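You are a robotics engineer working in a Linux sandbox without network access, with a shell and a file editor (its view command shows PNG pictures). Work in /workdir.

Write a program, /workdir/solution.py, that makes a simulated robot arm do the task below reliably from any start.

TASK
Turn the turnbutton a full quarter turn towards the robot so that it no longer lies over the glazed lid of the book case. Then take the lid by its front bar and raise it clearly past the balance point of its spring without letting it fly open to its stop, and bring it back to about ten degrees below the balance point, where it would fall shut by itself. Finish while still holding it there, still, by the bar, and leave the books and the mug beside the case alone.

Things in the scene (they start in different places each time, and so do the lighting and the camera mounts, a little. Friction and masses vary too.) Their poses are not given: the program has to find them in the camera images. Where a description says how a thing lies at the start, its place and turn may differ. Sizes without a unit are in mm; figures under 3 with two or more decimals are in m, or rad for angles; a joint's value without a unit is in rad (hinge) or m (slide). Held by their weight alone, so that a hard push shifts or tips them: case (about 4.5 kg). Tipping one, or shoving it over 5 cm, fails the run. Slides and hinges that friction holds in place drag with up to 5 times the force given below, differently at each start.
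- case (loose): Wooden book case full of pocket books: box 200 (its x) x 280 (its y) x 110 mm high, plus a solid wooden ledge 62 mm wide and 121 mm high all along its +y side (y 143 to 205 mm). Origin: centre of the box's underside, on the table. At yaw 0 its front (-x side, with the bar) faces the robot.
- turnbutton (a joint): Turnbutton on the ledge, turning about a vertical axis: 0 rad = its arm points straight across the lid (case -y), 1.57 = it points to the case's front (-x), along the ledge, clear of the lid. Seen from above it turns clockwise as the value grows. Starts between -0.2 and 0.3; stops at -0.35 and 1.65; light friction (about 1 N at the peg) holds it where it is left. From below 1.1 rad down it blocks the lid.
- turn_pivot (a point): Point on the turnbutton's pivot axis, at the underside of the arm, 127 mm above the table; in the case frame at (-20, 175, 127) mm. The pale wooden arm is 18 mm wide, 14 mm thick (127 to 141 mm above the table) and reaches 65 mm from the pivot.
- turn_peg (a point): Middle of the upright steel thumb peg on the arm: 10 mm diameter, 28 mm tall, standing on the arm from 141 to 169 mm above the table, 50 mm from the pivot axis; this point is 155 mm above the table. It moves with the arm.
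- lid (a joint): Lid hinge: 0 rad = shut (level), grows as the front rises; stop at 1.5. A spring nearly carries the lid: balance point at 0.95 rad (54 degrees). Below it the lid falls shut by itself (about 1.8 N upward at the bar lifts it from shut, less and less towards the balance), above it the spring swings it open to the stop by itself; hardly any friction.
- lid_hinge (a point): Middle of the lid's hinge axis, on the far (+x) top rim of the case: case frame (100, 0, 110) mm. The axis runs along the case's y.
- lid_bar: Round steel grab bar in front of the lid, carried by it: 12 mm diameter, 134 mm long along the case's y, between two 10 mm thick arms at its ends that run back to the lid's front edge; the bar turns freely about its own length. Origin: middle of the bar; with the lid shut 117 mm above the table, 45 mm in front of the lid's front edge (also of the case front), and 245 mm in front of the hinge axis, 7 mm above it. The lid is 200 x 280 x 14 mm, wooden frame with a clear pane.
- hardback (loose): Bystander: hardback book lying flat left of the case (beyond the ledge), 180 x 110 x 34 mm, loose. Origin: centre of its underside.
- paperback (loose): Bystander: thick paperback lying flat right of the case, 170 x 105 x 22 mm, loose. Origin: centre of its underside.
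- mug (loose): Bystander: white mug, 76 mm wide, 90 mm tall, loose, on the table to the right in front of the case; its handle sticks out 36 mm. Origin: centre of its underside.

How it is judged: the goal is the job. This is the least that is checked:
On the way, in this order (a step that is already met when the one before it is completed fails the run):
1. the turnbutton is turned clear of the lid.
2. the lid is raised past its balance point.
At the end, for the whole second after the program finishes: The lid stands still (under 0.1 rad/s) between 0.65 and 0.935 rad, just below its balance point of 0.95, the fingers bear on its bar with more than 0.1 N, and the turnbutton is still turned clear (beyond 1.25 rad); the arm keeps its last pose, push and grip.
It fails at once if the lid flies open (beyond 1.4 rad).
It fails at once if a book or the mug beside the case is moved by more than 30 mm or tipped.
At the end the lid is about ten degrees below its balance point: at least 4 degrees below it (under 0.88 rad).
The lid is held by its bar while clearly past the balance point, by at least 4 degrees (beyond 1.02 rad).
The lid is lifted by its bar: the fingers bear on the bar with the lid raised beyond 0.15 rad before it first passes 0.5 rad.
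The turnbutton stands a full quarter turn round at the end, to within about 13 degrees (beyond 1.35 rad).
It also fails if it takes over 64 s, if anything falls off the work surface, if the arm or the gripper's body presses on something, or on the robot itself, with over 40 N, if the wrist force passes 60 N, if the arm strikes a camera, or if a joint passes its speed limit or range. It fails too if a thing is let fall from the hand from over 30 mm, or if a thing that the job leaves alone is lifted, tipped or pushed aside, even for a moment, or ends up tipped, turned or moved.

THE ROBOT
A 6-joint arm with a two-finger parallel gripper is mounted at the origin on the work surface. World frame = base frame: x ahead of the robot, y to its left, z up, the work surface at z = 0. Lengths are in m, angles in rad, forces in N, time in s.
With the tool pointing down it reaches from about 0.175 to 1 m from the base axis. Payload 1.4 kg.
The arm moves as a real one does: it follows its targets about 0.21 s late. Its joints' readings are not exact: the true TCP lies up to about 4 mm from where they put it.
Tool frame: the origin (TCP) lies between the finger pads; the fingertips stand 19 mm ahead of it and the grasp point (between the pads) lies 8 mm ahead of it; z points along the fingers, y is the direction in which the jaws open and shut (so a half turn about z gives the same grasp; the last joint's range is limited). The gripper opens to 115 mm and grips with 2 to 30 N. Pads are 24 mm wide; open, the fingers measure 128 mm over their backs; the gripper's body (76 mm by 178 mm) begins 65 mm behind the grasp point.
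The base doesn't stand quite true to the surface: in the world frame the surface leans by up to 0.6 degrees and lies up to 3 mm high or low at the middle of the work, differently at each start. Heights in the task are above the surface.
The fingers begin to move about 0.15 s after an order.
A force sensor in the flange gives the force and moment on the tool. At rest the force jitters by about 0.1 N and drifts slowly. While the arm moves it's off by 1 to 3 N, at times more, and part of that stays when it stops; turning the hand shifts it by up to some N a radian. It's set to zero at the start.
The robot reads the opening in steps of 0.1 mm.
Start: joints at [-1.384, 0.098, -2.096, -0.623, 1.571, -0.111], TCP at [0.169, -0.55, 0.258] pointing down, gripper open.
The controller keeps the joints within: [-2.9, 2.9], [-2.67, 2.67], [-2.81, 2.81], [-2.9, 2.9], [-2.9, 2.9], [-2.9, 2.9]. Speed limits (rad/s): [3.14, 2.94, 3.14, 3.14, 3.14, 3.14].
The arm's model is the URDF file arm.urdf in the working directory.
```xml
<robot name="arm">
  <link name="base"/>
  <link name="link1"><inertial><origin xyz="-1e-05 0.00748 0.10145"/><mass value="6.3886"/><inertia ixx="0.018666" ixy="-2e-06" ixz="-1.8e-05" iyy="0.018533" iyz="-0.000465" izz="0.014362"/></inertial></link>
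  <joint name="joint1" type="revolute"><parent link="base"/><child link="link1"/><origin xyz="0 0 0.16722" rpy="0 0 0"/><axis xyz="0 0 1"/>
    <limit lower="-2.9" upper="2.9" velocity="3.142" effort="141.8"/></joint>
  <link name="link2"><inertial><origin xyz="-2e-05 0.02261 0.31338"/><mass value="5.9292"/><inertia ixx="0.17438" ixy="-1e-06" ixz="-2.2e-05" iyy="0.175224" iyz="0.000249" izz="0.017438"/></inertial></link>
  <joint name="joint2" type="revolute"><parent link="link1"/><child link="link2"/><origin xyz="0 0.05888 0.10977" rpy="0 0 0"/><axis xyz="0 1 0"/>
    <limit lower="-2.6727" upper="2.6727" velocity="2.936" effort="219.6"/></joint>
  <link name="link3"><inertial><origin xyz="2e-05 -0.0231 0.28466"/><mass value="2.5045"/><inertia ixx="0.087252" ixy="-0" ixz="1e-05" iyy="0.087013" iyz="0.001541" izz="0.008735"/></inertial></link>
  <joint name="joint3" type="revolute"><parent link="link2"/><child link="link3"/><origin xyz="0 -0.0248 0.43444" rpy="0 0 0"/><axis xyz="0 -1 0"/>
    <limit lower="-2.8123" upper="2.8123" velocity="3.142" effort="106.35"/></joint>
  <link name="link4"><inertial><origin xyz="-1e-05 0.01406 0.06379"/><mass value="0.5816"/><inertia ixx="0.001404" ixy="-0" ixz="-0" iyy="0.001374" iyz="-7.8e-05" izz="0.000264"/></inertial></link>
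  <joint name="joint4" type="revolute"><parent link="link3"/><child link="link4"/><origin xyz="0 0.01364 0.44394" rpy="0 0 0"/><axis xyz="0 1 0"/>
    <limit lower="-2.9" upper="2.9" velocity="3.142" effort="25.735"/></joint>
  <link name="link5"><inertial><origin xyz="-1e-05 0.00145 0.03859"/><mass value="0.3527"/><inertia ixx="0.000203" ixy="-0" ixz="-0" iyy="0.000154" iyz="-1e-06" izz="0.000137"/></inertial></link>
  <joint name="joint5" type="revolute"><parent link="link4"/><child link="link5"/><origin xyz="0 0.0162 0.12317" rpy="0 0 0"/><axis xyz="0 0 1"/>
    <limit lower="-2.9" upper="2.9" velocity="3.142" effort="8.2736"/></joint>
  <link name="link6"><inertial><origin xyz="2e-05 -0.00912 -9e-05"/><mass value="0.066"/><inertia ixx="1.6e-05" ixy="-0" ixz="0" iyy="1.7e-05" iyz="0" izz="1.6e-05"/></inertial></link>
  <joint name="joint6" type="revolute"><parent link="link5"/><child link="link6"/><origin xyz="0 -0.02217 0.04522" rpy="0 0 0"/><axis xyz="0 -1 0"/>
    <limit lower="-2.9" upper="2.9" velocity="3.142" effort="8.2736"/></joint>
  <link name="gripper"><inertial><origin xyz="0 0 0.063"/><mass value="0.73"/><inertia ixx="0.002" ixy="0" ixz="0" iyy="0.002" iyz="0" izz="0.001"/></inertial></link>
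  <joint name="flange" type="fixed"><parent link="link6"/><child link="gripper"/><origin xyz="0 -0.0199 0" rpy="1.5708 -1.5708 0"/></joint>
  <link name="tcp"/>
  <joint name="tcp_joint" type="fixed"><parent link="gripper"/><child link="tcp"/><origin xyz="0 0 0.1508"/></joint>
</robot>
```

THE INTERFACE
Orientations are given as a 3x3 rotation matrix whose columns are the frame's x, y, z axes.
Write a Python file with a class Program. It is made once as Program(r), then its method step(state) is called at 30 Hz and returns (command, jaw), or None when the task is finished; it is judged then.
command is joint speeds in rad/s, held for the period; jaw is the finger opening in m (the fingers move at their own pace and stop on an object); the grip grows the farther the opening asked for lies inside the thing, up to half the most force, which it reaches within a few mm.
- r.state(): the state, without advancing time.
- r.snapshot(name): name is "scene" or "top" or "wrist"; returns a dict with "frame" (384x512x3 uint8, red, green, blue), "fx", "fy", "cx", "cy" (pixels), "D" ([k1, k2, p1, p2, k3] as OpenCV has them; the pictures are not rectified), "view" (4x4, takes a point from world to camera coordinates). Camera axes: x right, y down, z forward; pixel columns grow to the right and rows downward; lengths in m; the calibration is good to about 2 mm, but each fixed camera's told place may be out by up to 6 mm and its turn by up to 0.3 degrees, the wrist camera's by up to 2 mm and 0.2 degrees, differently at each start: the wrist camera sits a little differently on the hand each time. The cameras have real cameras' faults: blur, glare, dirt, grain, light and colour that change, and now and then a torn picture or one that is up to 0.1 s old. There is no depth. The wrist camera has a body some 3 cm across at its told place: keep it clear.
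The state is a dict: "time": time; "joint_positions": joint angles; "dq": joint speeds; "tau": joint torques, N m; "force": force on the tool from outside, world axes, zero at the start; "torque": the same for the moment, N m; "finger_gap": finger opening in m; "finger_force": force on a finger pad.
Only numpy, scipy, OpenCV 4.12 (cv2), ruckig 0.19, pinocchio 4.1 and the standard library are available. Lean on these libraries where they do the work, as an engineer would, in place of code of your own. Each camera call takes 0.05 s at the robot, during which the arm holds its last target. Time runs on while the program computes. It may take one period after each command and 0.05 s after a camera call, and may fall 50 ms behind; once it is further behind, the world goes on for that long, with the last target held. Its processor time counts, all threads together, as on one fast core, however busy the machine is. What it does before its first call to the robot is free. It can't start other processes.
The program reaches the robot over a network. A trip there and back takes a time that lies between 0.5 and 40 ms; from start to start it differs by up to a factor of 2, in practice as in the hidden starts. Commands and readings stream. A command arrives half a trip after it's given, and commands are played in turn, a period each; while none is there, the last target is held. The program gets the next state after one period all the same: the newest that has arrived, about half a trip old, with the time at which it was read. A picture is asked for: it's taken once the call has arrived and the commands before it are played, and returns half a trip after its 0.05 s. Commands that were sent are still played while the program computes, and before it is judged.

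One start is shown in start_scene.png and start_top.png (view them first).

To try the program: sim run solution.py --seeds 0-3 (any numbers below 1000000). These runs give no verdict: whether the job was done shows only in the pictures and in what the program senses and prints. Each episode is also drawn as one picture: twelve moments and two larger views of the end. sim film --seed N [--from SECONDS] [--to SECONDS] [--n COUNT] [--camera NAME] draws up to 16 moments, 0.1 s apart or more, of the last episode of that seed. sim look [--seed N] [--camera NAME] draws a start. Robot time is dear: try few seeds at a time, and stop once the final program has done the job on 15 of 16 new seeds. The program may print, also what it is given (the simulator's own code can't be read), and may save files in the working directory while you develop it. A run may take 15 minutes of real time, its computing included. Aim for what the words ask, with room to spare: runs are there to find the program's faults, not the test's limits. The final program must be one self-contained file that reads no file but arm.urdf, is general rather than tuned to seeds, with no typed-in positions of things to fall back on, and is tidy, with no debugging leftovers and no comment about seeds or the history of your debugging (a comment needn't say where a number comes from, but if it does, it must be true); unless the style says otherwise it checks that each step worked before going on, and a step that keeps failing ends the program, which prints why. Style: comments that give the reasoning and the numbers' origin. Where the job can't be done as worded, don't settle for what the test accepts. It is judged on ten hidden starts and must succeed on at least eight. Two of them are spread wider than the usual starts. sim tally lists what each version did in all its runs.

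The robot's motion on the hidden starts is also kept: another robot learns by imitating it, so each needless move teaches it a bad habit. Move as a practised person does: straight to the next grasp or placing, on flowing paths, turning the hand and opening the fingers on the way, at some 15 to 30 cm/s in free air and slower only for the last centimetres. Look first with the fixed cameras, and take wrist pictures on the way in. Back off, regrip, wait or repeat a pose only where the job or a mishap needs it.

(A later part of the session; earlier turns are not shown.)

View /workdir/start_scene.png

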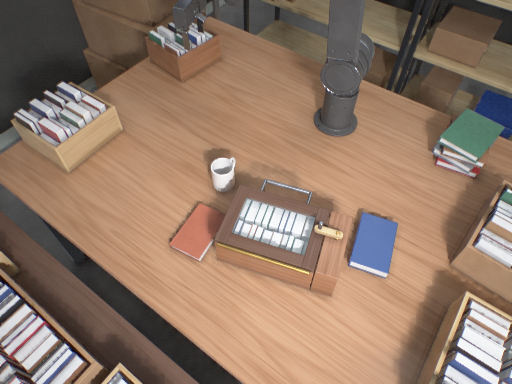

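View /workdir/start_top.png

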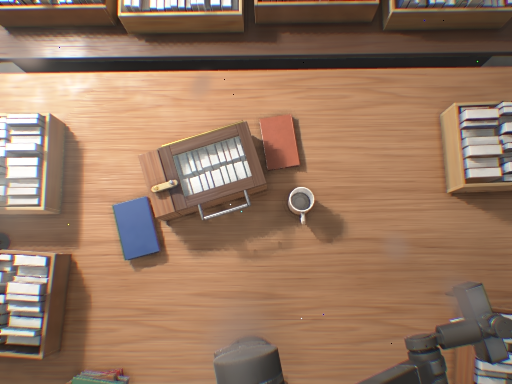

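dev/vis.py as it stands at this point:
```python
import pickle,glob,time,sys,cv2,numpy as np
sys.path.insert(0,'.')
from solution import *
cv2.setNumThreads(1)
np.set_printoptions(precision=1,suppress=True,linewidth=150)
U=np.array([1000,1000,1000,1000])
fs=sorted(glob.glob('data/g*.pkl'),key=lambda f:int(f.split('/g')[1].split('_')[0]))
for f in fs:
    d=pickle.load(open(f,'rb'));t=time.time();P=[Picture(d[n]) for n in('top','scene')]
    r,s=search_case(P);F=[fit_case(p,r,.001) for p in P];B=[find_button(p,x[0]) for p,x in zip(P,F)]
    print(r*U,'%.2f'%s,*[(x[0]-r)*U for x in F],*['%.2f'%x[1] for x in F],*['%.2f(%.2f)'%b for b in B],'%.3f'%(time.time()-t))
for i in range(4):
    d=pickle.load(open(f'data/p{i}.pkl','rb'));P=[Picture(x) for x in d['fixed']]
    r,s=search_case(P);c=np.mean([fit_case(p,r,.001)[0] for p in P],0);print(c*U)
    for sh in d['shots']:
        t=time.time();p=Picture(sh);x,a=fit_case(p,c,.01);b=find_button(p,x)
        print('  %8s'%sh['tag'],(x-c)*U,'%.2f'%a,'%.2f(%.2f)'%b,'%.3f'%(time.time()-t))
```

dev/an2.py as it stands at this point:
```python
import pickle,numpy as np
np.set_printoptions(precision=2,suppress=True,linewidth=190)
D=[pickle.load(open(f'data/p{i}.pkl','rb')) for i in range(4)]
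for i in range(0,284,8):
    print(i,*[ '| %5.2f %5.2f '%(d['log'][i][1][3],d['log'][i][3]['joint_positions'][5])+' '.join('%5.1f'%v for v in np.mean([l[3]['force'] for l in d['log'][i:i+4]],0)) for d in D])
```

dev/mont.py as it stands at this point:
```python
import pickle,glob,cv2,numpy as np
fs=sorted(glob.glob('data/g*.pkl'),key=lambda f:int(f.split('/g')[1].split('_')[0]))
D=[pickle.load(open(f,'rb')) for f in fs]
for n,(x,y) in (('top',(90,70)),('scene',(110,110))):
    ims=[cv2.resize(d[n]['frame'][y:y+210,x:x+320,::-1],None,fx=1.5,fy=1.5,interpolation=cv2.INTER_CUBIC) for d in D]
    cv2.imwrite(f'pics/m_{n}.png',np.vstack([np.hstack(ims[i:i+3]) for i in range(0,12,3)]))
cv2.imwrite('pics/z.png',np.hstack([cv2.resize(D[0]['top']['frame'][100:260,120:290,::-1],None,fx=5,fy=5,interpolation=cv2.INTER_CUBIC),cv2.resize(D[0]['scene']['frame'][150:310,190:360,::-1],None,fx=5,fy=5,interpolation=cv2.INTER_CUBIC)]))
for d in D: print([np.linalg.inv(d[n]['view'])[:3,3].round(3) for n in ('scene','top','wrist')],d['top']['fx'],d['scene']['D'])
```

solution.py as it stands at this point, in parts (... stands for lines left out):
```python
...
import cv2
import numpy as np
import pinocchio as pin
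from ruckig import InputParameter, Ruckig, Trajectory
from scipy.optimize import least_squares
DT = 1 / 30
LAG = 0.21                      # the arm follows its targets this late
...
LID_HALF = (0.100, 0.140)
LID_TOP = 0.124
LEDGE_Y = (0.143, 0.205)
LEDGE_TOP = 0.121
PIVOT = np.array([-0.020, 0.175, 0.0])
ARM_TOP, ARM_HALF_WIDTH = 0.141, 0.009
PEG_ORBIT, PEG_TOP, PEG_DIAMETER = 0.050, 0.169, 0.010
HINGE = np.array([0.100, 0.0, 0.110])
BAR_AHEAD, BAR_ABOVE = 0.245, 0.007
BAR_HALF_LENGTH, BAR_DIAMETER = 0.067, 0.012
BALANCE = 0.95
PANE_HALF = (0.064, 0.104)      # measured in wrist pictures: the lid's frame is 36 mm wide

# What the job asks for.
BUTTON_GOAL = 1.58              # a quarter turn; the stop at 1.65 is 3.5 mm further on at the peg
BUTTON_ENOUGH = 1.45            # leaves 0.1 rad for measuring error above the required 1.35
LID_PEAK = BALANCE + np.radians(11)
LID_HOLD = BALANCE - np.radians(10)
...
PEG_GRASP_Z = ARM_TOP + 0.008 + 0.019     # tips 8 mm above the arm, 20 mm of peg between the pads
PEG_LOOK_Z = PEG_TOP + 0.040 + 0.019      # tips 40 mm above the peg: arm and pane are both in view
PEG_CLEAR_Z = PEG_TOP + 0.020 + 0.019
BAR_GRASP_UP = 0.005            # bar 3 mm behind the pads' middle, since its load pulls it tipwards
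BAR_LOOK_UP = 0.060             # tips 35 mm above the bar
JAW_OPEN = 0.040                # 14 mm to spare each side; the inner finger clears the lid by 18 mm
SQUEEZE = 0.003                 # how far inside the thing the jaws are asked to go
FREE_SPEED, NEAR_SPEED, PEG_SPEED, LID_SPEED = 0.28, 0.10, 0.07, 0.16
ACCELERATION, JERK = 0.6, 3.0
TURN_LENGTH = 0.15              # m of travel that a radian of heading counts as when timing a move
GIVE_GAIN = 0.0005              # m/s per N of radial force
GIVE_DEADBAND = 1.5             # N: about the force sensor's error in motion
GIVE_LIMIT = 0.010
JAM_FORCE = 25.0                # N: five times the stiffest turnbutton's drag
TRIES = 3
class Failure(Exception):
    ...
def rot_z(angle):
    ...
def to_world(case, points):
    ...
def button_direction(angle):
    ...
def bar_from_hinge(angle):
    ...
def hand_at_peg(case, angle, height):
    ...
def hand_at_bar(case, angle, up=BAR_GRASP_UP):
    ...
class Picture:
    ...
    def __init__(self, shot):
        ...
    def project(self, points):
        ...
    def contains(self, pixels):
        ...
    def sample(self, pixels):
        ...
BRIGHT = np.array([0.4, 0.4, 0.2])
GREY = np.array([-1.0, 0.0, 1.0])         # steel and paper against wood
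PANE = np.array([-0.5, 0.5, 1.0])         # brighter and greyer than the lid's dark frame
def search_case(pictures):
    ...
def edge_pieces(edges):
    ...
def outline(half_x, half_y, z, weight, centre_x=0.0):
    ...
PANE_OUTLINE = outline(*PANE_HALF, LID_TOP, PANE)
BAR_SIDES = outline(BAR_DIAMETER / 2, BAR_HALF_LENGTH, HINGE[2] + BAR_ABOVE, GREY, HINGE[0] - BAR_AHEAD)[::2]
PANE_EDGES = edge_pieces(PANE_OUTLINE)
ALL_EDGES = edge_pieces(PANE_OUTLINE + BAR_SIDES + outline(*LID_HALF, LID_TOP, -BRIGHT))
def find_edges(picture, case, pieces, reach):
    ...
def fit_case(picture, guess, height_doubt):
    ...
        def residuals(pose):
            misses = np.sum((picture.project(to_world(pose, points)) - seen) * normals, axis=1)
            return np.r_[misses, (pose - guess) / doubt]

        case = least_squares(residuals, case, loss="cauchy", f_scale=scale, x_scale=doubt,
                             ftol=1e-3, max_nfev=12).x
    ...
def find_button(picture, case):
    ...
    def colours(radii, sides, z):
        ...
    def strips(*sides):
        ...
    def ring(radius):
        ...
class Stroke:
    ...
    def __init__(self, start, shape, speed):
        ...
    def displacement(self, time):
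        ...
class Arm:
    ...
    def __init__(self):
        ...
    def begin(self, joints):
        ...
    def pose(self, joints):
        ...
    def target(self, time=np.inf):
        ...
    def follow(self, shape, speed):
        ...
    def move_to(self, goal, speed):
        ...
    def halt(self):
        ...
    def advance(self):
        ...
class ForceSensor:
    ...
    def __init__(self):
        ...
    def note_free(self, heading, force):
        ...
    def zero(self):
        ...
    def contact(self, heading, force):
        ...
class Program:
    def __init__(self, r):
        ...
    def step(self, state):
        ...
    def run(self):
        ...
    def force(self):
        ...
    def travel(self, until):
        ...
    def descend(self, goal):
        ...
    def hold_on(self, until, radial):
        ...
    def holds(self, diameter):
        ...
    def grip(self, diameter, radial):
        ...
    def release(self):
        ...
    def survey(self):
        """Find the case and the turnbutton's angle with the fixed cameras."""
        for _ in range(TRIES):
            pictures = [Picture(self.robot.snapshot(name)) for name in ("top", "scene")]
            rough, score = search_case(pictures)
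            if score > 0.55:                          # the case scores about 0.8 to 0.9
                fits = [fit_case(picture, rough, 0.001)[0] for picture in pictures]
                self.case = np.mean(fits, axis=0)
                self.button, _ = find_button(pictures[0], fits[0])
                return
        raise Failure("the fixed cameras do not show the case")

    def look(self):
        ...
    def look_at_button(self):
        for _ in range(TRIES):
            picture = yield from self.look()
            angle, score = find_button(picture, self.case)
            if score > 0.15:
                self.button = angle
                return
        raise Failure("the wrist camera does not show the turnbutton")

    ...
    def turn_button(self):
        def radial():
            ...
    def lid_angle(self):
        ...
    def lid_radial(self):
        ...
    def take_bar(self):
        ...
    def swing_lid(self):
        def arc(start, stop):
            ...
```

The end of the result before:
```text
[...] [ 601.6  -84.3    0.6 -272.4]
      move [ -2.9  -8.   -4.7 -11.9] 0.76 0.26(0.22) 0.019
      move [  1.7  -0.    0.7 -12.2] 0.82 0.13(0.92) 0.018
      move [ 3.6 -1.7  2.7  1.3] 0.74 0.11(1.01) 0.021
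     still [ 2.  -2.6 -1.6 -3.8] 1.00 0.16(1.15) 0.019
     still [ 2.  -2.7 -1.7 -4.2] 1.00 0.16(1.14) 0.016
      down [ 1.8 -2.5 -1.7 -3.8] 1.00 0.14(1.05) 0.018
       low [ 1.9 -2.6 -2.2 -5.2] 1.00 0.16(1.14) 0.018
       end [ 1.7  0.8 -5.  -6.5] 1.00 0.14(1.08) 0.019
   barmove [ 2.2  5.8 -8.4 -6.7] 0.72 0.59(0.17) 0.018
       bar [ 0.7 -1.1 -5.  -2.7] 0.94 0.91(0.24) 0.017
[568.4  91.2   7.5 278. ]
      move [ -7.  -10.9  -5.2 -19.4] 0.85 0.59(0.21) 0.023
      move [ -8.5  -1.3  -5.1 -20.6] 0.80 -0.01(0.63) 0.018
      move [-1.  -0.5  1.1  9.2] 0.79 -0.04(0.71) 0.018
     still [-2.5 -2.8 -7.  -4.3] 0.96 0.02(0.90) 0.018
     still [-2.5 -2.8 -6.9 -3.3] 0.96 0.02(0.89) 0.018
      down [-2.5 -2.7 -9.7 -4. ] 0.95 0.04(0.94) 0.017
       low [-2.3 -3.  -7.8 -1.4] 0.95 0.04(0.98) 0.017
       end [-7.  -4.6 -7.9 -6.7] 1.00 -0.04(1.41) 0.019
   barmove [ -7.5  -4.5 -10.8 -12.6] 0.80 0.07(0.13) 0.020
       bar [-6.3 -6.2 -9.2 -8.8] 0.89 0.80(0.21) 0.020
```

```bash
cd /workdir; cat > dev/ov.py <<'E'
import pickle,sys,cv2,numpy as np
sys.path.insert(0,'.')
from solution import *
arm=Arm()
out=[]
for i in (0,3):
    d=pickle.load(open(f'data/p{i}.pkl','rb'));P=[Picture(x) for x in d['fixed']]
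    r,s=search_case(P);row=[]
    for k in (3,7):
        sh=d['shots'][k];p=Picture(sh);x,a=fit_case(p,r,.01);b=find_button(p,x)[0]
        im=cv2.resize(sh['frame'][...,::-1],None,fx=2,fy=2,interpolation=cv2.INTER_CUBIC)
        def dots(W,c):
            for u in p.project(W): cv2.circle(im,tuple(((u+.5)*2*8-4).astype(int)),10,c,-1,cv2.LINE_AA,3)
        dots(to_world(x,ALL_EDGES[0]),(0,0,255))
        dots(to_world(x,edge_pieces(outline(.1,.031,.121,GREY))[0]+[0,.174,0]),(255,0,0))
        dots(to_world(x,[PIVOT+[0,0,.143],PIVOT+.05*button_direction(b)+[0,0,.169]]),(0,255,0))
        arm.pose(sh['st']['joint_positions']);T=arm.data.oMf[arm.tcp];g=sh['st']['finger_gap']/2
        dots(np.array([T.act(np.array([a,b*g,z])) for a in(.012,0,-.012) for b in(1,-1) for z in (.019,)]),(0,255,255))
        row.append(im)
    out.append(np.hstack(row))
cv2.imwrite('pics/z.png',np.vstack(out))
E
python3 dev/ov.py
```

View /workdir/pics/z.png

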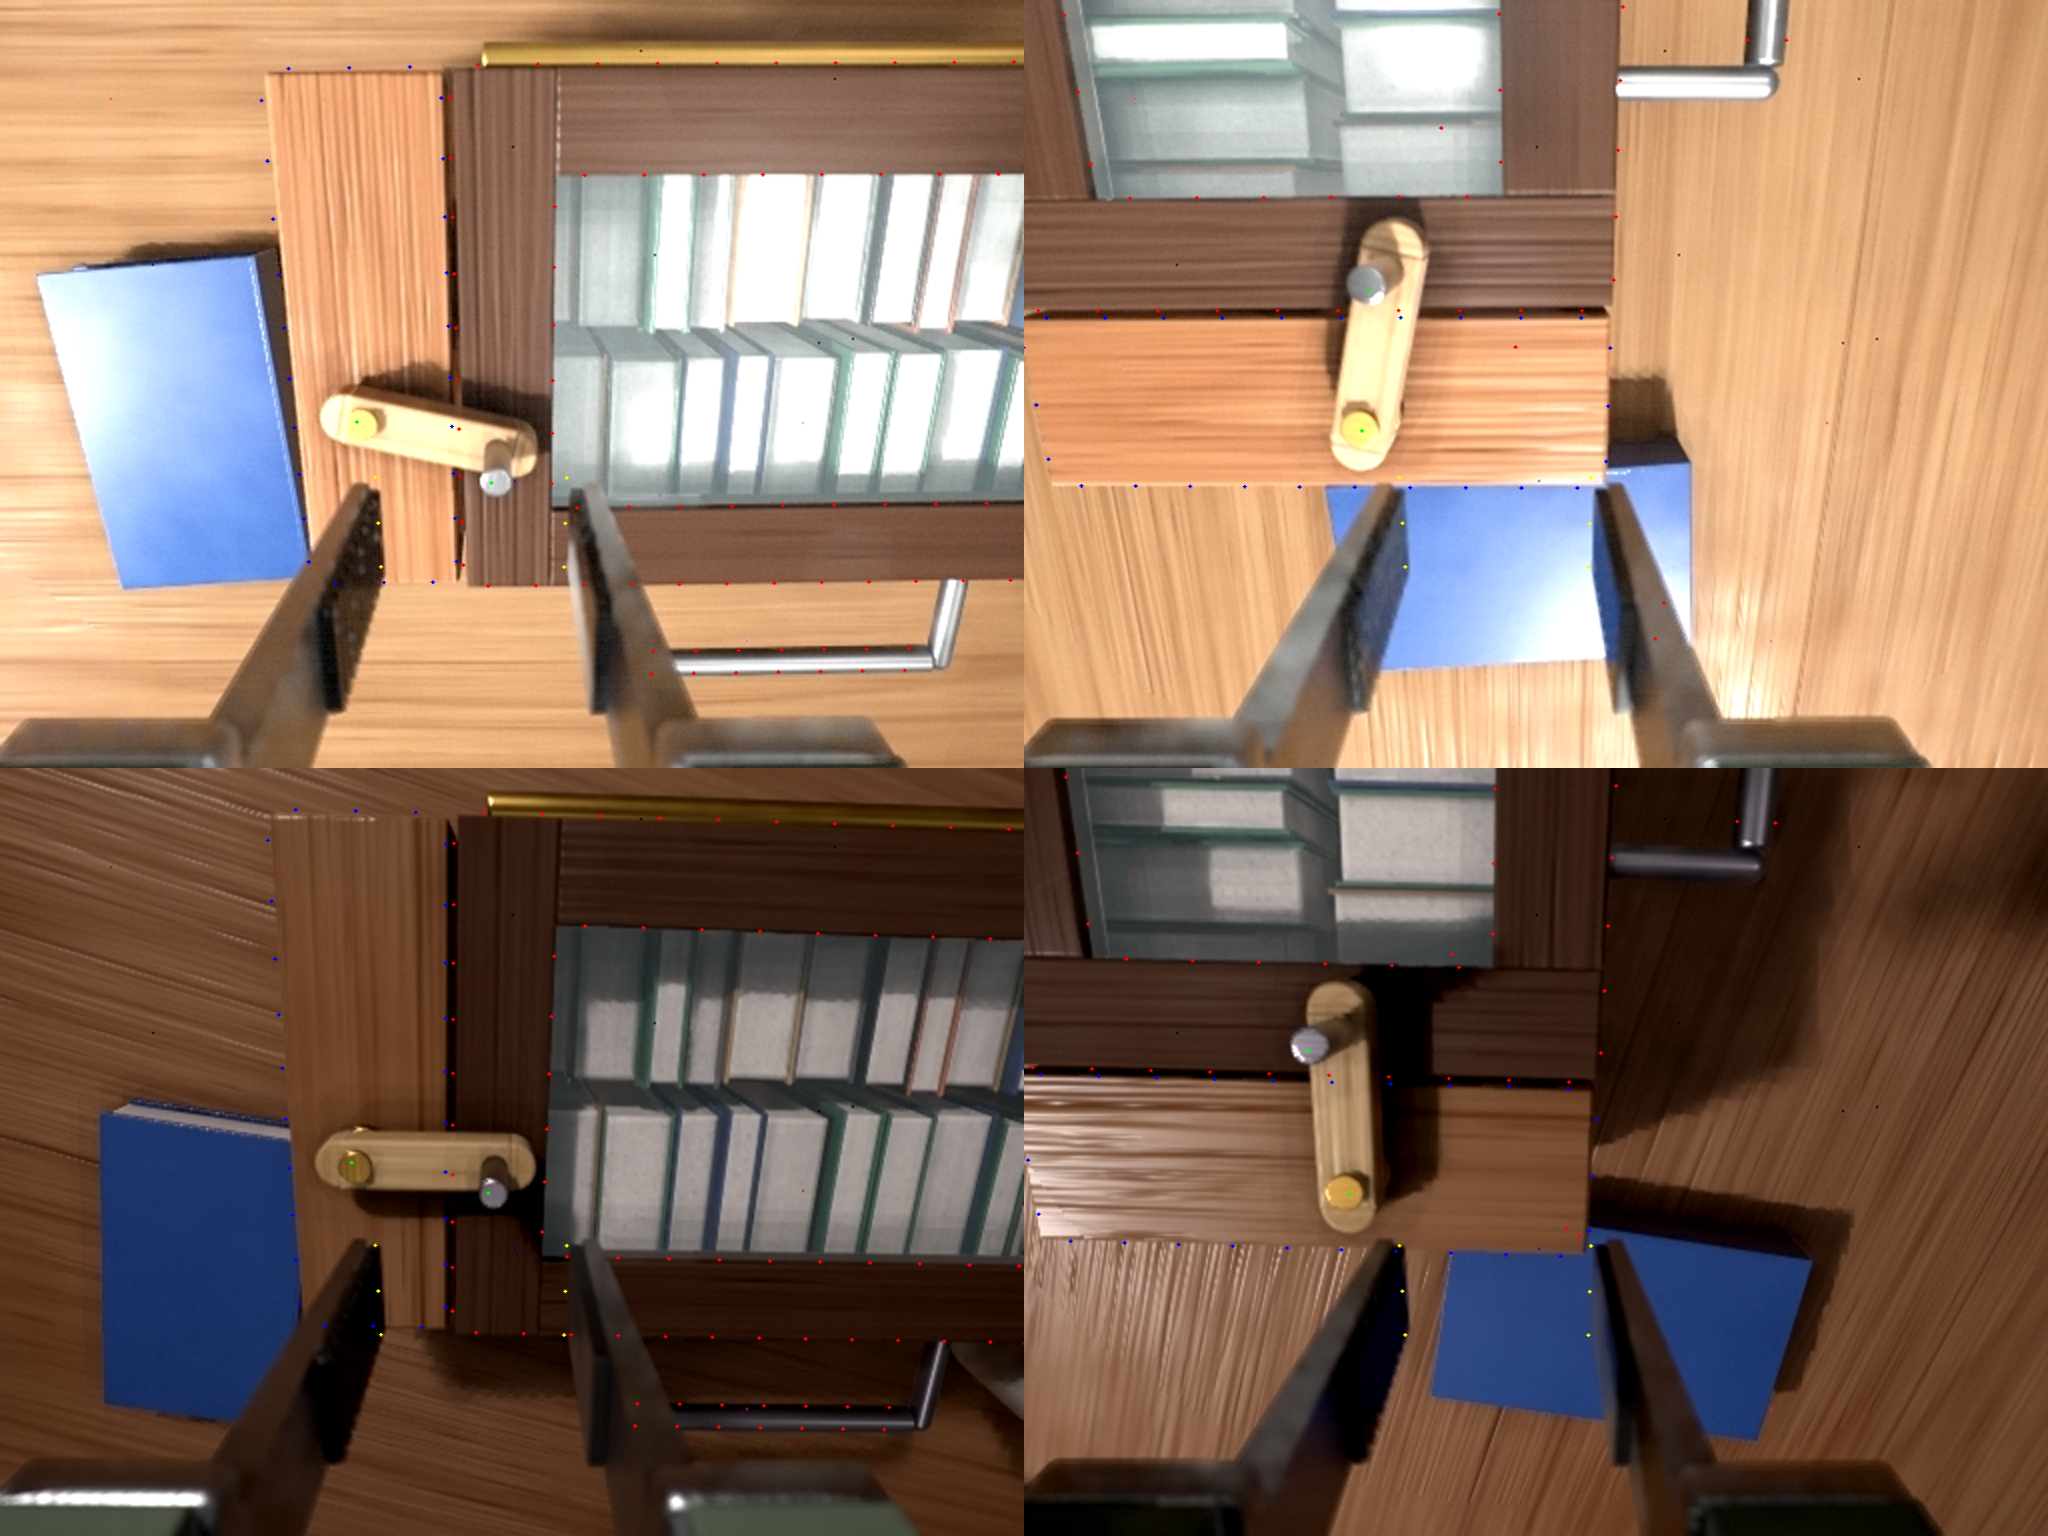

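```bash
cd /workdir; python3 - <<'E'
s=open('solution.py').read()
s=s.replace("(0.064, 0.104)      # measured in wrist pictures: the lid's frame is 36 mm wide","(0.065, 0.105)      # measured in wrist pictures: the lid's frame is 35 mm wide")
s=s.replace("""            return np.r_[misses, (pose - guess) / doubt]

        case = least_squares(residuals, case, loss="cauchy", f_scale=scale, x_scale=doubt,
                             ftol=1e-3, max_nfev=12).x""","""            # A Cauchy loss, on the edges only, discounts those hidden by a finger or by glare.
            return np.r_[scale * np.sign(misses) * np.sqrt(np.log1p((misses / scale) ** 2)),
                         (pose - guess) / doubt]

        case = least_squares(residuals, case, x_scale=doubt, ftol=1e-3, max_nfev=12).x""")
s=s.replace("""        for _ in range(TRIES):
            end = self.arm.move_to(hand_at_bar(self.case, 0.0, BAR_LOOK_UP), FREE_SPEED)
            yield from self.travel(end)
            yield from self.look()
""","""        for attempt in range(TRIES):
            above = hand_at_bar(self.case, 0.0)
            above[2] = self.case[2] + PEG_CLEAR_Z
            end = self.arm.move_to(above, FREE_SPEED)
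            yield from self.travel(end - 0.5)
""")
open('solution.py','w').write(s)
E
python3 dev/vis.py | grep -v move
cat > dev/tail.py <<'E'

import pickle as _p, os as _os, time as _t
_P=Program
class _R:
    def __init__(s,r,o): s.r=r; s.o=o
    def snapshot(s,n):
        x=s.r.snapshot(n); s.o.shots.append(dict(x,name=n,t=s.o.arm.time,case=getattr(s.o,'case',None),st=s.o.state)); return x
    def state(s): return s.r.state()
class Program(_P):
    def __init__(s,r):
        s.shots=[]; s.log=[]; _P.__init__(s,_R(r,s))
    def step(s,st):
        t=_t.process_time()
        o=_P.step(s,st)
        s.log.append(dict(t=s.arm.time,st=st,hand=s.hand,tgt=s.arm.target(s.arm.time),f=s.force(),jaw=s.jaw,given=getattr(s,'given',np.zeros(3)).copy(),case=getattr(s,'case',None),button=getattr(s,'button',None),cpu=_t.process_time()-t,cmd=None if o is None else o[0]))
        if o is None:
            tag='%.0f_%.0f'%(s.shots[0]['view'][0,3]*1e4,s.shots[0]['view'][1,3]*1e4); print('log',tag)
            _p.dump(dict(log=s.log,shots=s.shots),open('data/r%s.pkl'%tag,'wb'))
        return o
E
cat > dev/go.sh <<'E'
cat solution.py dev/tail.py > dev/logged.py; sim run dev/logged.py --seeds $1
E
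cat > dev/show.py <<'E'
import pickle,sys,glob,os,numpy as np
np.set_printoptions(precision=1,suppress=True,linewidth=190,floatmode='fixed')
f='data/r%s.pkl'%sys.argv[1] if len(sys.argv)>1 and sys.argv[1]!='last' else max(glob.glob('data/r*'),key=os.path.getmtime)
d=pickle.load(open(f,'rb'));L=d['log'];n=int(sys.argv[2]) if len(sys.argv)>2 else 3
for i in range(85,len(L),n):
    l=L[i];v=np.linalg.norm(L[i]['hand'][:3]-L[i-2]['hand'][:3])/max(1e-3,L[i]['st']['time']-L[i-2]['st']['time'])
    print('%.2f %.2f'%(l['t'],l['st']['time']),l['hand']*1000,'v%3.0f'%(v*1000),'F',l['f'],'gap %.1f ff %.1f'%(l['st']['finger_gap']*1000,l['st']['finger_force']),l['given']*1000,'%.2f'%l['button'])
E
bash dev/go.sh 0; python3 dev/show.py
```

```text
[607.5 -82.5   0.    0. ] 0.88 [ 2.3 -0.9  0.2  1. ] [-9.  -2.3  0.5  5.7] 1.00 1.00 0.23(0.23) 0.26(0.50) 0.105
[621.7 -49.4   0.  180. ] 0.84 [-2.5  2.2  0.  26.9] [11.6 -1.7  0.3 22.1] 1.00 1.00 -0.17(0.56) -0.31(0.27) 0.107
[596.3 -62.8   0.   60. ] 0.88 [ 0.8 -4.7  0.1  1.5] [-1.7  4.6  0.2 10.7] 1.00 1.00 0.28(0.72) 0.31(0.54) 0.107
[568.2  -7.2   0.  300. ] 0.88 [ -2.4  -1.2   0.2 -16. ] [ 2.7  7.4  0.2 -6.9] 1.00 1.00 -0.04(0.72) -0.02(0.30) 0.107
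[ 575.4  -48.     0.  -240. ] 0.90 [ -2.   -1.2   0.1 -26.4] [ -0.4   0.6   0.4 -18.9] 1.00 1.00 0.29(0.67) 0.29(0.55) 0.102
[564.   90.9   0.  300. ] 0.90 [ -1.9  -2.1   0.1 -27.5] [  1.4  -1.7   0.3 -25.8] 1.00 1.00 -0.04(0.48) 0.07(0.31) 0.099
[643.5 -14.9   0.   60. ] 0.87 [-3.6  1.   0.1  7.9] [3.8 1.7 0.2 9.1] 1.00 1.00 -0.16(0.62) -0.14(0.35) 0.097
[ 570.5  -46.8    0.  -240. ] 0.89 [ 1.5 -4.1  0.2 21.5] [-0.9  1.9  0.4 18.7] 1.00 1.00 0.28(0.80) 0.32(0.62) 0.107
[ 565.2  -70.3    0.  -300. ] 0.88 [-3.6 -1.5  0.2 11.1] [ 5.1  2.3  0.4 14.4] 1.00 1.00 -0.05(0.80) -0.04(0.39) 0.104
[624.6  -3.1   0.  660. ] 0.93 [ 1.5 -0.9  0.1  3.1] [-2.4  4.7  0.4  8.3] 1.00 1.00 -0.07(0.48) -0.02(0.32) 0.099
[ 605.6  -29.7    0.  -240. ] 0.89 [-4.8 -1.3  0.2 10.7] [ 0.2  4.3  0.5 14.5] 1.00 1.00 -0.11(0.53) -0.10(0.47) 0.099
[ 602.2  -85.5    0.  -240. ] 0.80 [ -6.1   0.8   0.2 -32.9] [  3.8   0.5   0.3 -32.3] 1.00 1.00 0.13(0.27) 0.16(0.52) 0.100
[604.2 -84.3   0.4   3.6]
     still [ 1.2 -4.3  4.2  5.1] 0.78 0.25(0.96) 0.015
     still [ 1.2 -4.3  4.2  5.9] 0.78 0.25(0.95) 0.014
      down [ 1.2 -4.3  4.5  5.9] 0.76 0.25(0.93) 0.015
       low [ 1.4 -4.5  4.   6.4] 0.60 0.25(1.02) 0.016
       end [ 0.1 -2.   0.7  1.8] 1.00 0.22(1.09) 0.013
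       bar [ 0.6 -2.   0.7  1.8] 0.94 0.74(0.12) 0.013
[624.   -1.2   0.2 665.3]
     still [-2.3 -7.1 -0.5  6.7] 0.70 -0.05(0.78) 0.020
     still [-2.3 -7.2 -1.   3.7] 0.74 -0.04(0.78) 0.019
      down [-2.4 -7.2 -0.4  5.8] 0.68 -0.05(0.79) 0.019
       low [-2.3 -7.6 -2.5  1.5] 0.95 -0.01(0.65) 0.020
       end [-5.6 -8.1 -4.  -1.8] 1.00 -0.08(0.97) 0.017
       bar [-3.8 -8.2 -3.4  5.9] 0.83 0.59(0.14) 0.018
[ 601.4  -84.8    0.3 -272.2]
     still [ 1.7 -3.2 -1.5 -3.7] 1.00 0.16(1.20) 0.016
     still [ 1.7 -3.2 -1.6 -4. ] 1.00 0.16(1.19) 0.017
      down [ 1.4 -3.  -1.8 -4. ] 0.91 0.14(1.13) 0.017
       low [ 1.5 -3.1 -2.1 -5.2] 0.62 0.16(1.18) 0.017
       end [ 1.8  0.5 -6.3 -6. ] 1.00 0.13(1.05) 0.015
       bar [ 2.5 -0.1 -6.3 -2.2] 0.94 0.91(0.23) 0.016
[563.7  89.    0.2 278. ]
     still [ 1.8 -2.2 -3.6 -5.6] 0.96 0.02(0.82) 0.017
     still [ 1.5 -2.1 -1.9 -6.1] 0.96 0.01(0.89) 0.019
      down [ 1.5 -2.  -4.2 -4.7] 0.86 0.02(0.95) 0.018
       low [ 1.7 -2.4 -4.3 -6.4] 0.95 0.08(0.88) 0.017
       end [-1.9 -3.3 -2.2 -5.5] 1.00 -0.05(1.46) 0.015
       bar [-0.6 -3.1 -3.1 -5.3] 0.89 0.82(0.22) 0.015
seed 0: ran (15.18 s, 0.05 s of it while the program computed)
  peaks (forces smoothed over 0.04 s; joint_speed as a share of its limit): {'wrist_N': 15.64, 'joint_speed': 0.47}
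  printed:
    Holding the lid at 0.77 rad; turnbutton at 1.48 rad.
    log -525_5143
seed 0 drawn, picture: /workdir/pics/film_17_0.png
1 run
2.87 2.99 [ 530.7  -18.9  233.2 -331.5] v267 F [-10.0  -4.2  -0.2] gap 40.0 ff 0.0 [0.0 0.0 0.0] 0.23
2.97 3.09 [ 544.2    1.1  232.2 -296.1] v237 F [-9.8 -1.3  0.2] gap 40.0 ff 0.0 [0.0 0.0 0.0] 0.23
3.07 3.19 [ 555.3   17.6  231.2 -267.5] v190 F [-10.1  -3.9   0.1] gap 40.0 ff 0.0 [0.0 0.0 0.0] 0.23
3.17 3.29 [ 563.6   29.3  230.6 -247.5] v134 F [-10.3  -3.3  -0.5] gap 40.0 ff 0.0 [0.0 0.0 0.0] 0.23
3.27 3.39 [ 568.7   36.1  230.0 -236.0] v 76 F [-10.6  -3.6   0.2] gap 40.0 ff 0.0 [0.0 0.0 0.0] 0.23
3.37 3.54 [ 571.6   40.0  229.4 -229.5] v 21 F [-10.7  -3.4  -0.6] gap 40.0 ff 0.0 [0.0 0.0 0.0] 0.23
3.47 3.70 [ 572.5   41.0  229.6 -227.9] v  8 F [-0.3  0.0 -0.2] gap 40.0 ff 0.0 [0.0 0.0 0.0] 0.25
3.57 3.80 [ 572.8   41.3  229.5 -227.5] v  4 F [-0.2 -0.1 -0.1] gap 40.0 ff 0.0 [0.0 0.0 0.0] 0.25
3.67 3.90 [ 573.0   41.4  228.7 -227.3] v 10 F [-0.2 -0.5 -0.3] gap 40.0 ff 0.0 [0.0 0.0 0.0] 0.25
3.77 4.00 [ 574.0   41.4  226.3 -227.6] v 31 F [-0.8  0.8  0.7] gap 40.0 ff 0.0 [0.0 0.0 0.0] 0.25
3.87 4.10 [ 573.7   41.4  219.4 -228.3] v 77 F [ 0.4 -0.3  0.7] gap 40.0 ff 0.0 [0.0 0.0 0.0] 0.25
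3.97 4.20 [ 572.9   41.3  209.6 -229.3] v100 F [ 0.6 -0.0  1.2] gap 40.0 ff 0.0 [0.0 0.0 0.0] 0.25
4.07 4.30 [ 572.5   40.7  199.5 -231.4] v101 F [0.5 0.1 0.5] gap 40.0 ff 0.0 [0.0 0.0 0.0] 0.25
4.17 4.40 [ 572.4   39.8  189.9 -233.8] v 96 F [-0.6  0.6  0.5] gap 40.0 ff 0.0 [0.0 0.0 0.0] 0.25
4.27 4.50 [ 572.1   39.1  181.4 -235.9] v 83 F [0.4 0.1 0.3] gap 40.0 ff 0.0 [0.0 0.0 0.0] 0.25
4.37 4.60 [ 571.8   38.6  175.6 -237.3] v 52 F [0.4 0.6 0.3] gap 40.0 ff 0.0 [0.0 0.0 0.0] 0.25
4.47 4.70 [ 572.0   38.4  173.5 -237.9] v 16 F [-0.3  0.5  0.6] gap 40.0 ff 0.0 [0.0 0.0 0.0] 0.25
4.57 4.80 [ 572.4   38.3  173.4 -238.2] v  4 F [0.1 0.4 0.2] gap 36.5 ff 0.0 [0.0 0.0 0.0] 0.25
4.67 4.90 [ 572.6   38.3  173.4 -238.3] v  1 F [ 0.1  0.2 -0.0] gap 22.8 ff 0.0 [0.0 0.0 0.0] 0.25
4.77 5.00 [ 572.5   38.3  173.1 -238.3] v  4 F [ 0.6  1.4 -0.2] gap 9.8 ff 2.1 [0.0 0.0 0.0] 0.25
4.87 5.10 [ 572.5   38.3  173.0 -238.3] v  1 F [-1.9 -0.1  2.9] gap 9.5 ff 15.0 [0.0 0.0 0.0] 0.25
4.97 5.20 [ 572.5   38.3  173.0 -238.6] v  0 F [-2.7 -0.1  3.5] gap 9.5 ff 15.0 [0.0 0.0 0.0] 0.25
5.07 5.30 [ 572.5   38.3  173.0 -242.9] v  1 F [-1.2  0.1  4.1] gap 9.5 ff 15.0 [0.0 0.0 0.0] 0.25
5.17 5.40 [ 572.4   38.3  172.9 -261.7] v  2 F [1.2 0.5 4.8] gap 9.5 ff 15.0 [0.0 0.0 0.0] 0.25
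5.27 5.50 [ 570.8   38.6  172.8 -306.6] v 19 F [0.9 1.3 5.9] gap 9.5 ff 15.0 [0.0 0.0 0.0] 0.25
5.37 5.60 [ 567.3   39.8  172.8 -383.3] v 40 F [0.9 0.8 6.8] gap 9.5 ff 15.0 [0.0 0.0 0.0] 0.25
5.47 5.70 [ 562.5   41.9  172.8 -488.8] v 55 F [ 1.2 -0.4  6.6] gap 9.5 ff 15.0 [0.0 0.0 0.0] 0.25
5.57 5.80 [ 557.1   45.0  172.8 -612.5] v 63 F [ 1.0 -1.1  6.7] gap 9.5 ff 15.0 [0.0 0.0 0.0] 0.25
5.67 5.90 [ 551.8   49.0  172.8 -745.5] v 66 F [-0.6 -3.6  8.3] gap 9.5 ff 15.0 [-0.0 -0.0  0.0] 0.25
5.77 6.00 [ 547.1   53.7  172.8 -882.6] v 68 F [-0.6 -2.1  9.1] gap 9.5 ff 15.0 [-0.0 -0.0  0.0] 0.25
5.87 6.10 [  543.1    58.9   172.8 -1022.0] v 64 F [-1.4 -3.8  8.7] gap 9.5 ff 15.0 [-0.1 -0.1  0.0] 0.25
5.97 6.20 [  539.7    64.7   172.8 -1160.4] v 67 F [-5.2 -5.6 11.9] gap 9.5 ff 15.0 [-0.3 -0.2  0.0] 0.25
6.07 6.30 [  537.2    70.8   172.7 -1290.8] v 65 F [-8.1 -5.9 13.1] gap 9.5 ff 15.0 [-0.7 -0.3  0.0] 0.25
6.17 6.40 [  535.7    76.3   172.8 -1401.1] v 55 F [-6.4 -4.2 11.5] gap 9.5 ff 15.0 [-1.0 -0.4  0.0] 0.25
6.27 6.50 [  534.9    80.5   172.8 -1481.7] v 40 F [-4.2 -3.4  9.5] gap 9.5 ff 15.0 [-1.2 -0.4  0.0] 0.25
6.37 6.60 [  534.6    83.0   172.9 -1530.9] v 22 F [-0.2 -3.2  7.2] gap 9.5 ff 15.0 [-1.2 -0.4  0.0] 0.25
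6.47 6.70 [  534.5    84.2   172.9 -1556.0] v 10 F [ 3.0 -2.0  5.0] gap 9.5 ff 15.0 [-1.2 -0.4  0.0] 0.25
6.57 6.80 [  534.4    84.8   173.0 -1567.5] v  5 F [ 3.9 -2.2  3.7] gap 9.5 ff 15.0 [-1.2 -0.4  0.0] 0.25
6.67 6.90 [  533.7    85.7   172.3 -1571.9] v 19 F [-0.1 -0.2  0.9] gap 12.9 ff 0.0 [-1.2 -0.4  0.0] 0.25
6.77 7.00 [  531.7    86.2   170.7 -1572.8] v 23 F [ 0.5  0.5 -0.1] gap 26.7 ff 0.0 [-1.2 -0.4  0.0] 0.25
6.87 7.15 [  531.4    86.6   170.7 -1573.1] v  2 F [ 0.4  0.0 -0.3] gap 39.3 ff 0.0 [-1.2 -0.4  0.0] 1.48
6.97 7.25 [  531.7    86.7   171.2 -1573.2] v  7 F [ 0.5  0.1 -0.9] gap 39.9 ff 0.0 [-1.2 -0.4  0.0] 1.48
7.07 7.35 [  532.3    86.7   172.5 -1573.3] v 16 F [ 1.1  0.2 -0.2] gap 40.0 ff 0.0 [-1.2 -0.4  0.0] 1.48
7.17 7.45 [  532.2    86.7   175.7 -1573.3] v 37 F [ 0.8  0.2 -1.1] gap 40.0 ff 0.0 [-1.2 -0.4  0.0] 1.48
7.27 7.55 [  532.3    86.7   182.7 -1573.3] v 78 F [ 1.0  0.8 -0.9] gap 40.0 ff 0.0 [-1.2 -0.4  0.0] 1.48
7.37 7.65 [  532.9    86.7   193.0 -1573.3] v106 F [ 0.2 -0.2 -0.7] gap 40.0 ff 0.0 [-1.2 -0.4  0.0] 1.48
7.47 7.75 [  533.4    86.7   203.4 -1573.3] v102 F [ 0.1  0.5 -0.3] gap 40.0 ff 0.0 [-1.2 -0.4  0.0] 1.48
7.57 7.85 [  533.4    86.7   210.8 -1572.9] v 67 F [1.1 0.4 0.1] gap 40.0 ff 0.0 [-1.2 -0.4  0.0] 1.48
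7.67 7.95 [  532.4    84.7   214.0 -1571.6] v 38 F [ 0.6  1.0 -0.1] gap 40.0 ff 0.0 [-1.2 -0.4  0.0] 1.48
7.77 8.05 [  529.9    78.6   214.7 -1571.2] v 75 F [ 1.1  1.9 -0.7] gap 40.0 ff 0.0 [-1.2 -0.4  0.0] 1.48
7.87 8.15 [  524.8    67.4   214.2 -1571.5] v132 F [ 0.1  0.6 -0.2] gap 40.0 ff 0.0 [-1.2 -0.4  0.0] 1.48
7.97 8.25 [  517.7    51.2   214.1 -1572.0] v186 F [1.0 0.2 0.0] gap 40.0 ff 0.0 [-1.2 -0.4  0.0] 1.48
8.07 8.35 [  509.1    30.5   214.3 -1572.4] v230 F [-0.1 -0.4  0.5] gap 40.0 ff 0.0 [-1.2 -0.4  0.0] 1.48
8.17 8.45 [  499.2     7.1   214.5 -1573.1] v258 F [-0.3  0.8  0.5] gap 40.0 ff 0.0 [-1.2 -0.4  0.0] 1.48
8.27 8.55 [  489.0   -17.0   214.7 -1574.1] v261 F [ 0.4 -0.5 -0.8] gap 40.0 ff 0.0 [-1.2 -0.4  0.0] 1.48
8.37 8.65 [  479.5   -39.3   214.8 -1575.2] v237 F [ 0.3 -2.3 -1.4] gap 40.0 ff 0.0 [-1.2 -0.4  0.0] 1.48
8.47 8.75 [  471.7   -57.7   214.2 -1576.2] v192 F [ 1.3  0.1 -0.2] gap 40.0 ff 0.0 [-1.2 -0.4  0.0] 1.48
8.57 8.85 [  466.1   -71.4   211.5 -1576.7] v142 F [-0.5  0.1 -0.9] gap 40.0 ff 0.0 [-1.2 -0.4  0.0] 1.48
8.67 8.95 [  462.9   -79.8   205.8 -1576.2] v103 F [-1.4 -1.2 -0.1] gap 40.0 ff 0.0 [-1.2 -0.4  0.0] 1.48
8.77 9.05 [  461.1   -83.7   196.4 -1574.9] v105 F [-0.6 -1.2 -0.0] gap 40.0 ff 0.0 [-1.2 -0.4  0.0] 1.48
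8.87 9.15 [  460.1   -85.1   185.8 -1573.7] v107 F [ 0.8 -0.2  0.3] gap 40.0 ff 0.0 [-1.2 -0.4  0.0] 1.48
8.97 9.25 [  459.7   -85.7   175.6 -1573.0] v101 F [ 0.2 -0.4  0.3] gap 40.0 ff 0.0 [-1.2 -0.4  0.0] 1.48
9.07 9.35 [  459.6   -85.9   165.7 -1572.6] v 99 F [ 1.1 -0.4 -0.4] gap 40.0 ff 0.0 [-1.2 -0.4  0.0] 1.48
9.17 9.45 [  459.5   -86.0   155.7 -1572.5] v100 F [ 0.3 -0.3  0.4] gap 40.0 ff 0.0 [-1.2 -0.4  0.0] 1.48
9.27 9.55 [  459.4   -86.0   145.8 -1572.4] v 98 F [ 0.3 -0.3 -0.3] gap 40.0 ff 0.0 [-1.2 -0.4  0.0] 1.48
9.37 9.65 [  459.1   -86.0   137.0 -1572.5] v 85 F [ 0.5 -1.4  0.2] gap 40.0 ff 0.0 [-1.2 -0.4  0.0] 1.48
9.47 9.75 [  458.9   -86.1   131.6 -1572.8] v 48 F [ 0.1 -1.0 -0.4] gap 40.0 ff 0.0 [0.0 0.0 0.0] 1.48
9.57 9.85 [  459.3   -86.3   129.9 -1573.0] v 13 F [ 0.6 -0.3  0.5] gap 40.0 ff 0.0 [0.0 0.0 0.0] 1.48
9.67 9.95 [  459.8   -86.5   130.0 -1573.1] v  6 F [-0.0  0.2  0.8] gap 32.5 ff 0.0 [0.0 0.0 0.0] 1.48
9.77 10.05 [  460.0   -86.6   130.1 -1573.2] v  1 F [-0.4 -0.1  0.3] gap 17.6 ff 0.0 [0.0 0.0 0.0] 1.48
9.87 10.15 [  460.0   -86.6   129.9 -1573.2] v  2 F [-0.4  0.4  1.4] gap 11.6 ff 15.0 [0.0 0.0 0.0] 1.48
9.97 10.25 [  460.0   -86.7   129.7 -1573.2] v  2 F [-1.4  0.4  3.3] gap 11.6 ff 15.0 [0.0 0.0 0.0] 1.48
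10.07 10.35 [  460.0   -86.7   129.6 -1573.3] v  0 F [-1.0  0.2  3.5] gap 11.6 ff 15.0 [0.0 0.0 0.0] 1.48
10.17 10.45 [  459.9   -86.6   129.8 -1573.3] v  3 F [ 4.3 -0.8  0.7] gap 11.6 ff 15.0 [ 0.0 -0.0 -0.0] 1.48
10.27 10.55 [  460.0   -86.6   132.5 -1573.4] v 34 F [ 7.8 -1.6 -2.5] gap 11.6 ff 15.0 [ 0.4 -0.0 -0.0] 1.48
10.37 10.65 [  460.4   -86.7   139.7 -1573.7] v 79 F [ 7.3 -1.4 -2.7] gap 11.6 ff 15.0 [ 0.7 -0.0 -0.0] 1.48
10.47 10.75 [  461.4   -86.8   150.9 -1574.5] v119 F [ 3.7 -0.2 -2.7] gap 11.6 ff 15.0 [ 0.9 -0.0 -0.1] 1.48
10.57 10.85 [  463.4   -86.8   164.6 -1574.8] v141 F [ 0.0 -0.3 -3.4] gap 11.6 ff 15.0 [ 0.9 -0.0 -0.1] 1.48
10.67 10.95 [  466.4   -86.9   179.2 -1574.9] v150 F [-1.5 -0.4 -2.3] gap 11.6 ff 15.0 [ 0.9 -0.0 -0.1] 1.48
10.77 11.05 [  470.4   -87.0   193.9 -1575.1] v153 F [-4.4  0.4 -0.7] gap 11.6 ff 15.0 [ 0.8 -0.0 -0.0] 1.48
10.87 11.15 [  475.3   -87.0   208.4 -1575.2] v154 F [-9.5  0.4 -0.1] gap 11.6 ff 15.0 [ 0.5 -0.0  0.1] 1.48
10.97 11.25 [  481.2   -87.1   222.8 -1575.3] v155 F [-12.2   1.0   3.2] gap 11.6 ff 15.0 [ 0.1 -0.0  0.3] 1.48
11.07 11.35 [  488.1   -87.2   237.1 -1575.3] v160 F [-12.9   0.7   3.9] gap 11.6 ff 15.0 [-0.5  0.0  0.5] 1.48
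11.17 11.45 [  496.5   -87.3   251.6 -1575.2] v167 F [-11.7   1.0   3.7] gap 11.6 ff 15.0 [-0.9  0.0  0.8] 1.48
11.27 11.55 [  505.7   -87.4   265.6 -1575.0] v169 F [-7.9  1.4  3.0] gap 11.6 ff 15.0 [-1.3  0.0  1.0] 1.48
11.37 11.65 [  516.1   -87.4   279.6 -1575.0] v176 F [ 7.6 -1.2 -6.6] gap 11.6 ff 15.0 [-1.1  0.0  0.9] 1.48
11.47 11.75 [  526.6   -87.4   291.7 -1574.9] v156 F [ 6.4 -2.7 -7.6] gap 11.6 ff 15.0 [-0.8  0.0  0.6] 1.48
11.57 11.85 [  537.7   -87.4   302.6 -1575.0] v157 F [-0.8 -0.9 -1.1] gap 11.6 ff 15.0 [-0.7  0.0  0.6] 1.48
11.67 11.95 [  550.1   -87.5   313.4 -1574.9] v165 F [ 0.2 -0.0 -0.5] gap 11.6 ff 15.0 [-0.7  0.0  0.6] 1.48
11.77 12.05 [  563.2   -87.5   323.4 -1574.8] v164 F [-2.2  1.4  0.5] gap 11.6 ff 15.0 [-0.7  0.0  0.6] 1.48
11.87 12.15 [  576.5   -87.6   332.2 -1574.6] v159 F [-0.3  1.1  1.4] gap 11.6 ff 15.0 [-0.8  0.0  0.6] 1.48
11.97 12.25 [  589.0   -87.6   339.4 -1574.4] v140 F [-1.1  2.7  2.1] gap 11.6 ff 15.0 [-0.8  0.0  0.6] 1.48
12.07 12.35 [  598.5   -87.6   344.3 -1574.4] v100 F [-0.5  1.7  2.7] gap 11.6 ff 15.0 [-0.8  0.0  0.7] 1.48
12.17 12.45 [  604.0   -87.6   346.8 -1574.3] v 52 F [-1.6  0.3  3.7] gap 11.6 ff 15.0 [-0.8  0.0  0.8] 1.48
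12.27 12.55 [  605.9   -87.6   347.7 -1574.3] v 17 F [-0.5 -1.0  3.2] gap 11.6 ff 15.0 [-0.9  0.0  0.8] 1.48
12.37 12.65 [  606.2   -87.6   347.9 -1574.4] v  1 F [-0.4 -2.0  2.3] gap 11.6 ff 15.0 [-0.9  0.0  0.9] 1.48
12.47 12.75 [  605.2   -87.5   347.4 -1574.4] v 16 F [-1.0 -4.3  4.5] gap 11.6 ff 15.0 [-0.9  0.0  1.0] 1.48
12.57 12.85 [  600.0   -87.5   345.0 -1573.8] v 66 F [-1.2 -5.8  5.2] gap 11.6 ff 15.0 [-1.0  0.0  1.1] 1.48
12.67 12.95 [  590.3   -87.4   340.1 -1573.8] v116 F [-0.7 -6.9  4.2] gap 11.6 ff 15.0 [-1.1  0.0  1.2] 1.48
12.77 13.05 [  578.1   -87.4   333.1 -1573.9] v145 F [-0.2 -7.1  2.5] gap 11.6 ff 15.0 [-1.1  0.0  1.3] 1.48
12.87 13.15 [  565.0   -87.4   324.7 -1574.1] v157 F [ 1.3 -7.5  0.0] gap 11.6 ff 15.0 [-1.1  0.0  1.3] 1.48
12.97 13.25 [  552.7   -87.3   315.5 -1574.3] v152 F [ 1.7 -8.0 -2.7] gap 11.6 ff 15.0 [-1.1  0.0  1.3] 1.48
13.07 13.35 [  542.7   -87.0   307.2 -1574.4] v125 F [ 3.3 -6.9 -3.4] gap 11.6 ff 15.0 [-1.0  0.0  1.1] 1.48
13.17 13.45 [  536.4   -86.6   301.6 -1574.3] v 76 F [ 2.7 -5.1 -3.7] gap 11.6 ff 15.0 [-0.9  0.0  1.0] 1.48
13.27 13.55 [  533.5   -86.5   299.0 -1574.1] v 32 F [ 3.4 -5.3 -4.5] gap 11.6 ff 15.0 [-0.7  0.0  0.9] 1.48
13.37 13.65 [  532.7   -86.5   298.1 -1574.0] v 10 F [ 1.9 -5.3 -2.8] gap 11.6 ff 15.0 [-0.6  0.0  0.8] 1.48
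13.47 13.75 [  532.5   -86.5   297.9 -1573.8] v  2 F [ 0.4 -5.0 -0.9] gap 11.6 ff 15.0 [-0.6  0.0  0.8] 1.48
13.57 13.85 [  532.4   -86.5   297.8 -1573.7] v  1 F [-0.1 -4.9 -0.1] gap 11.6 ff 15.0 [-0.6  0.0  0.8] 1.48
```

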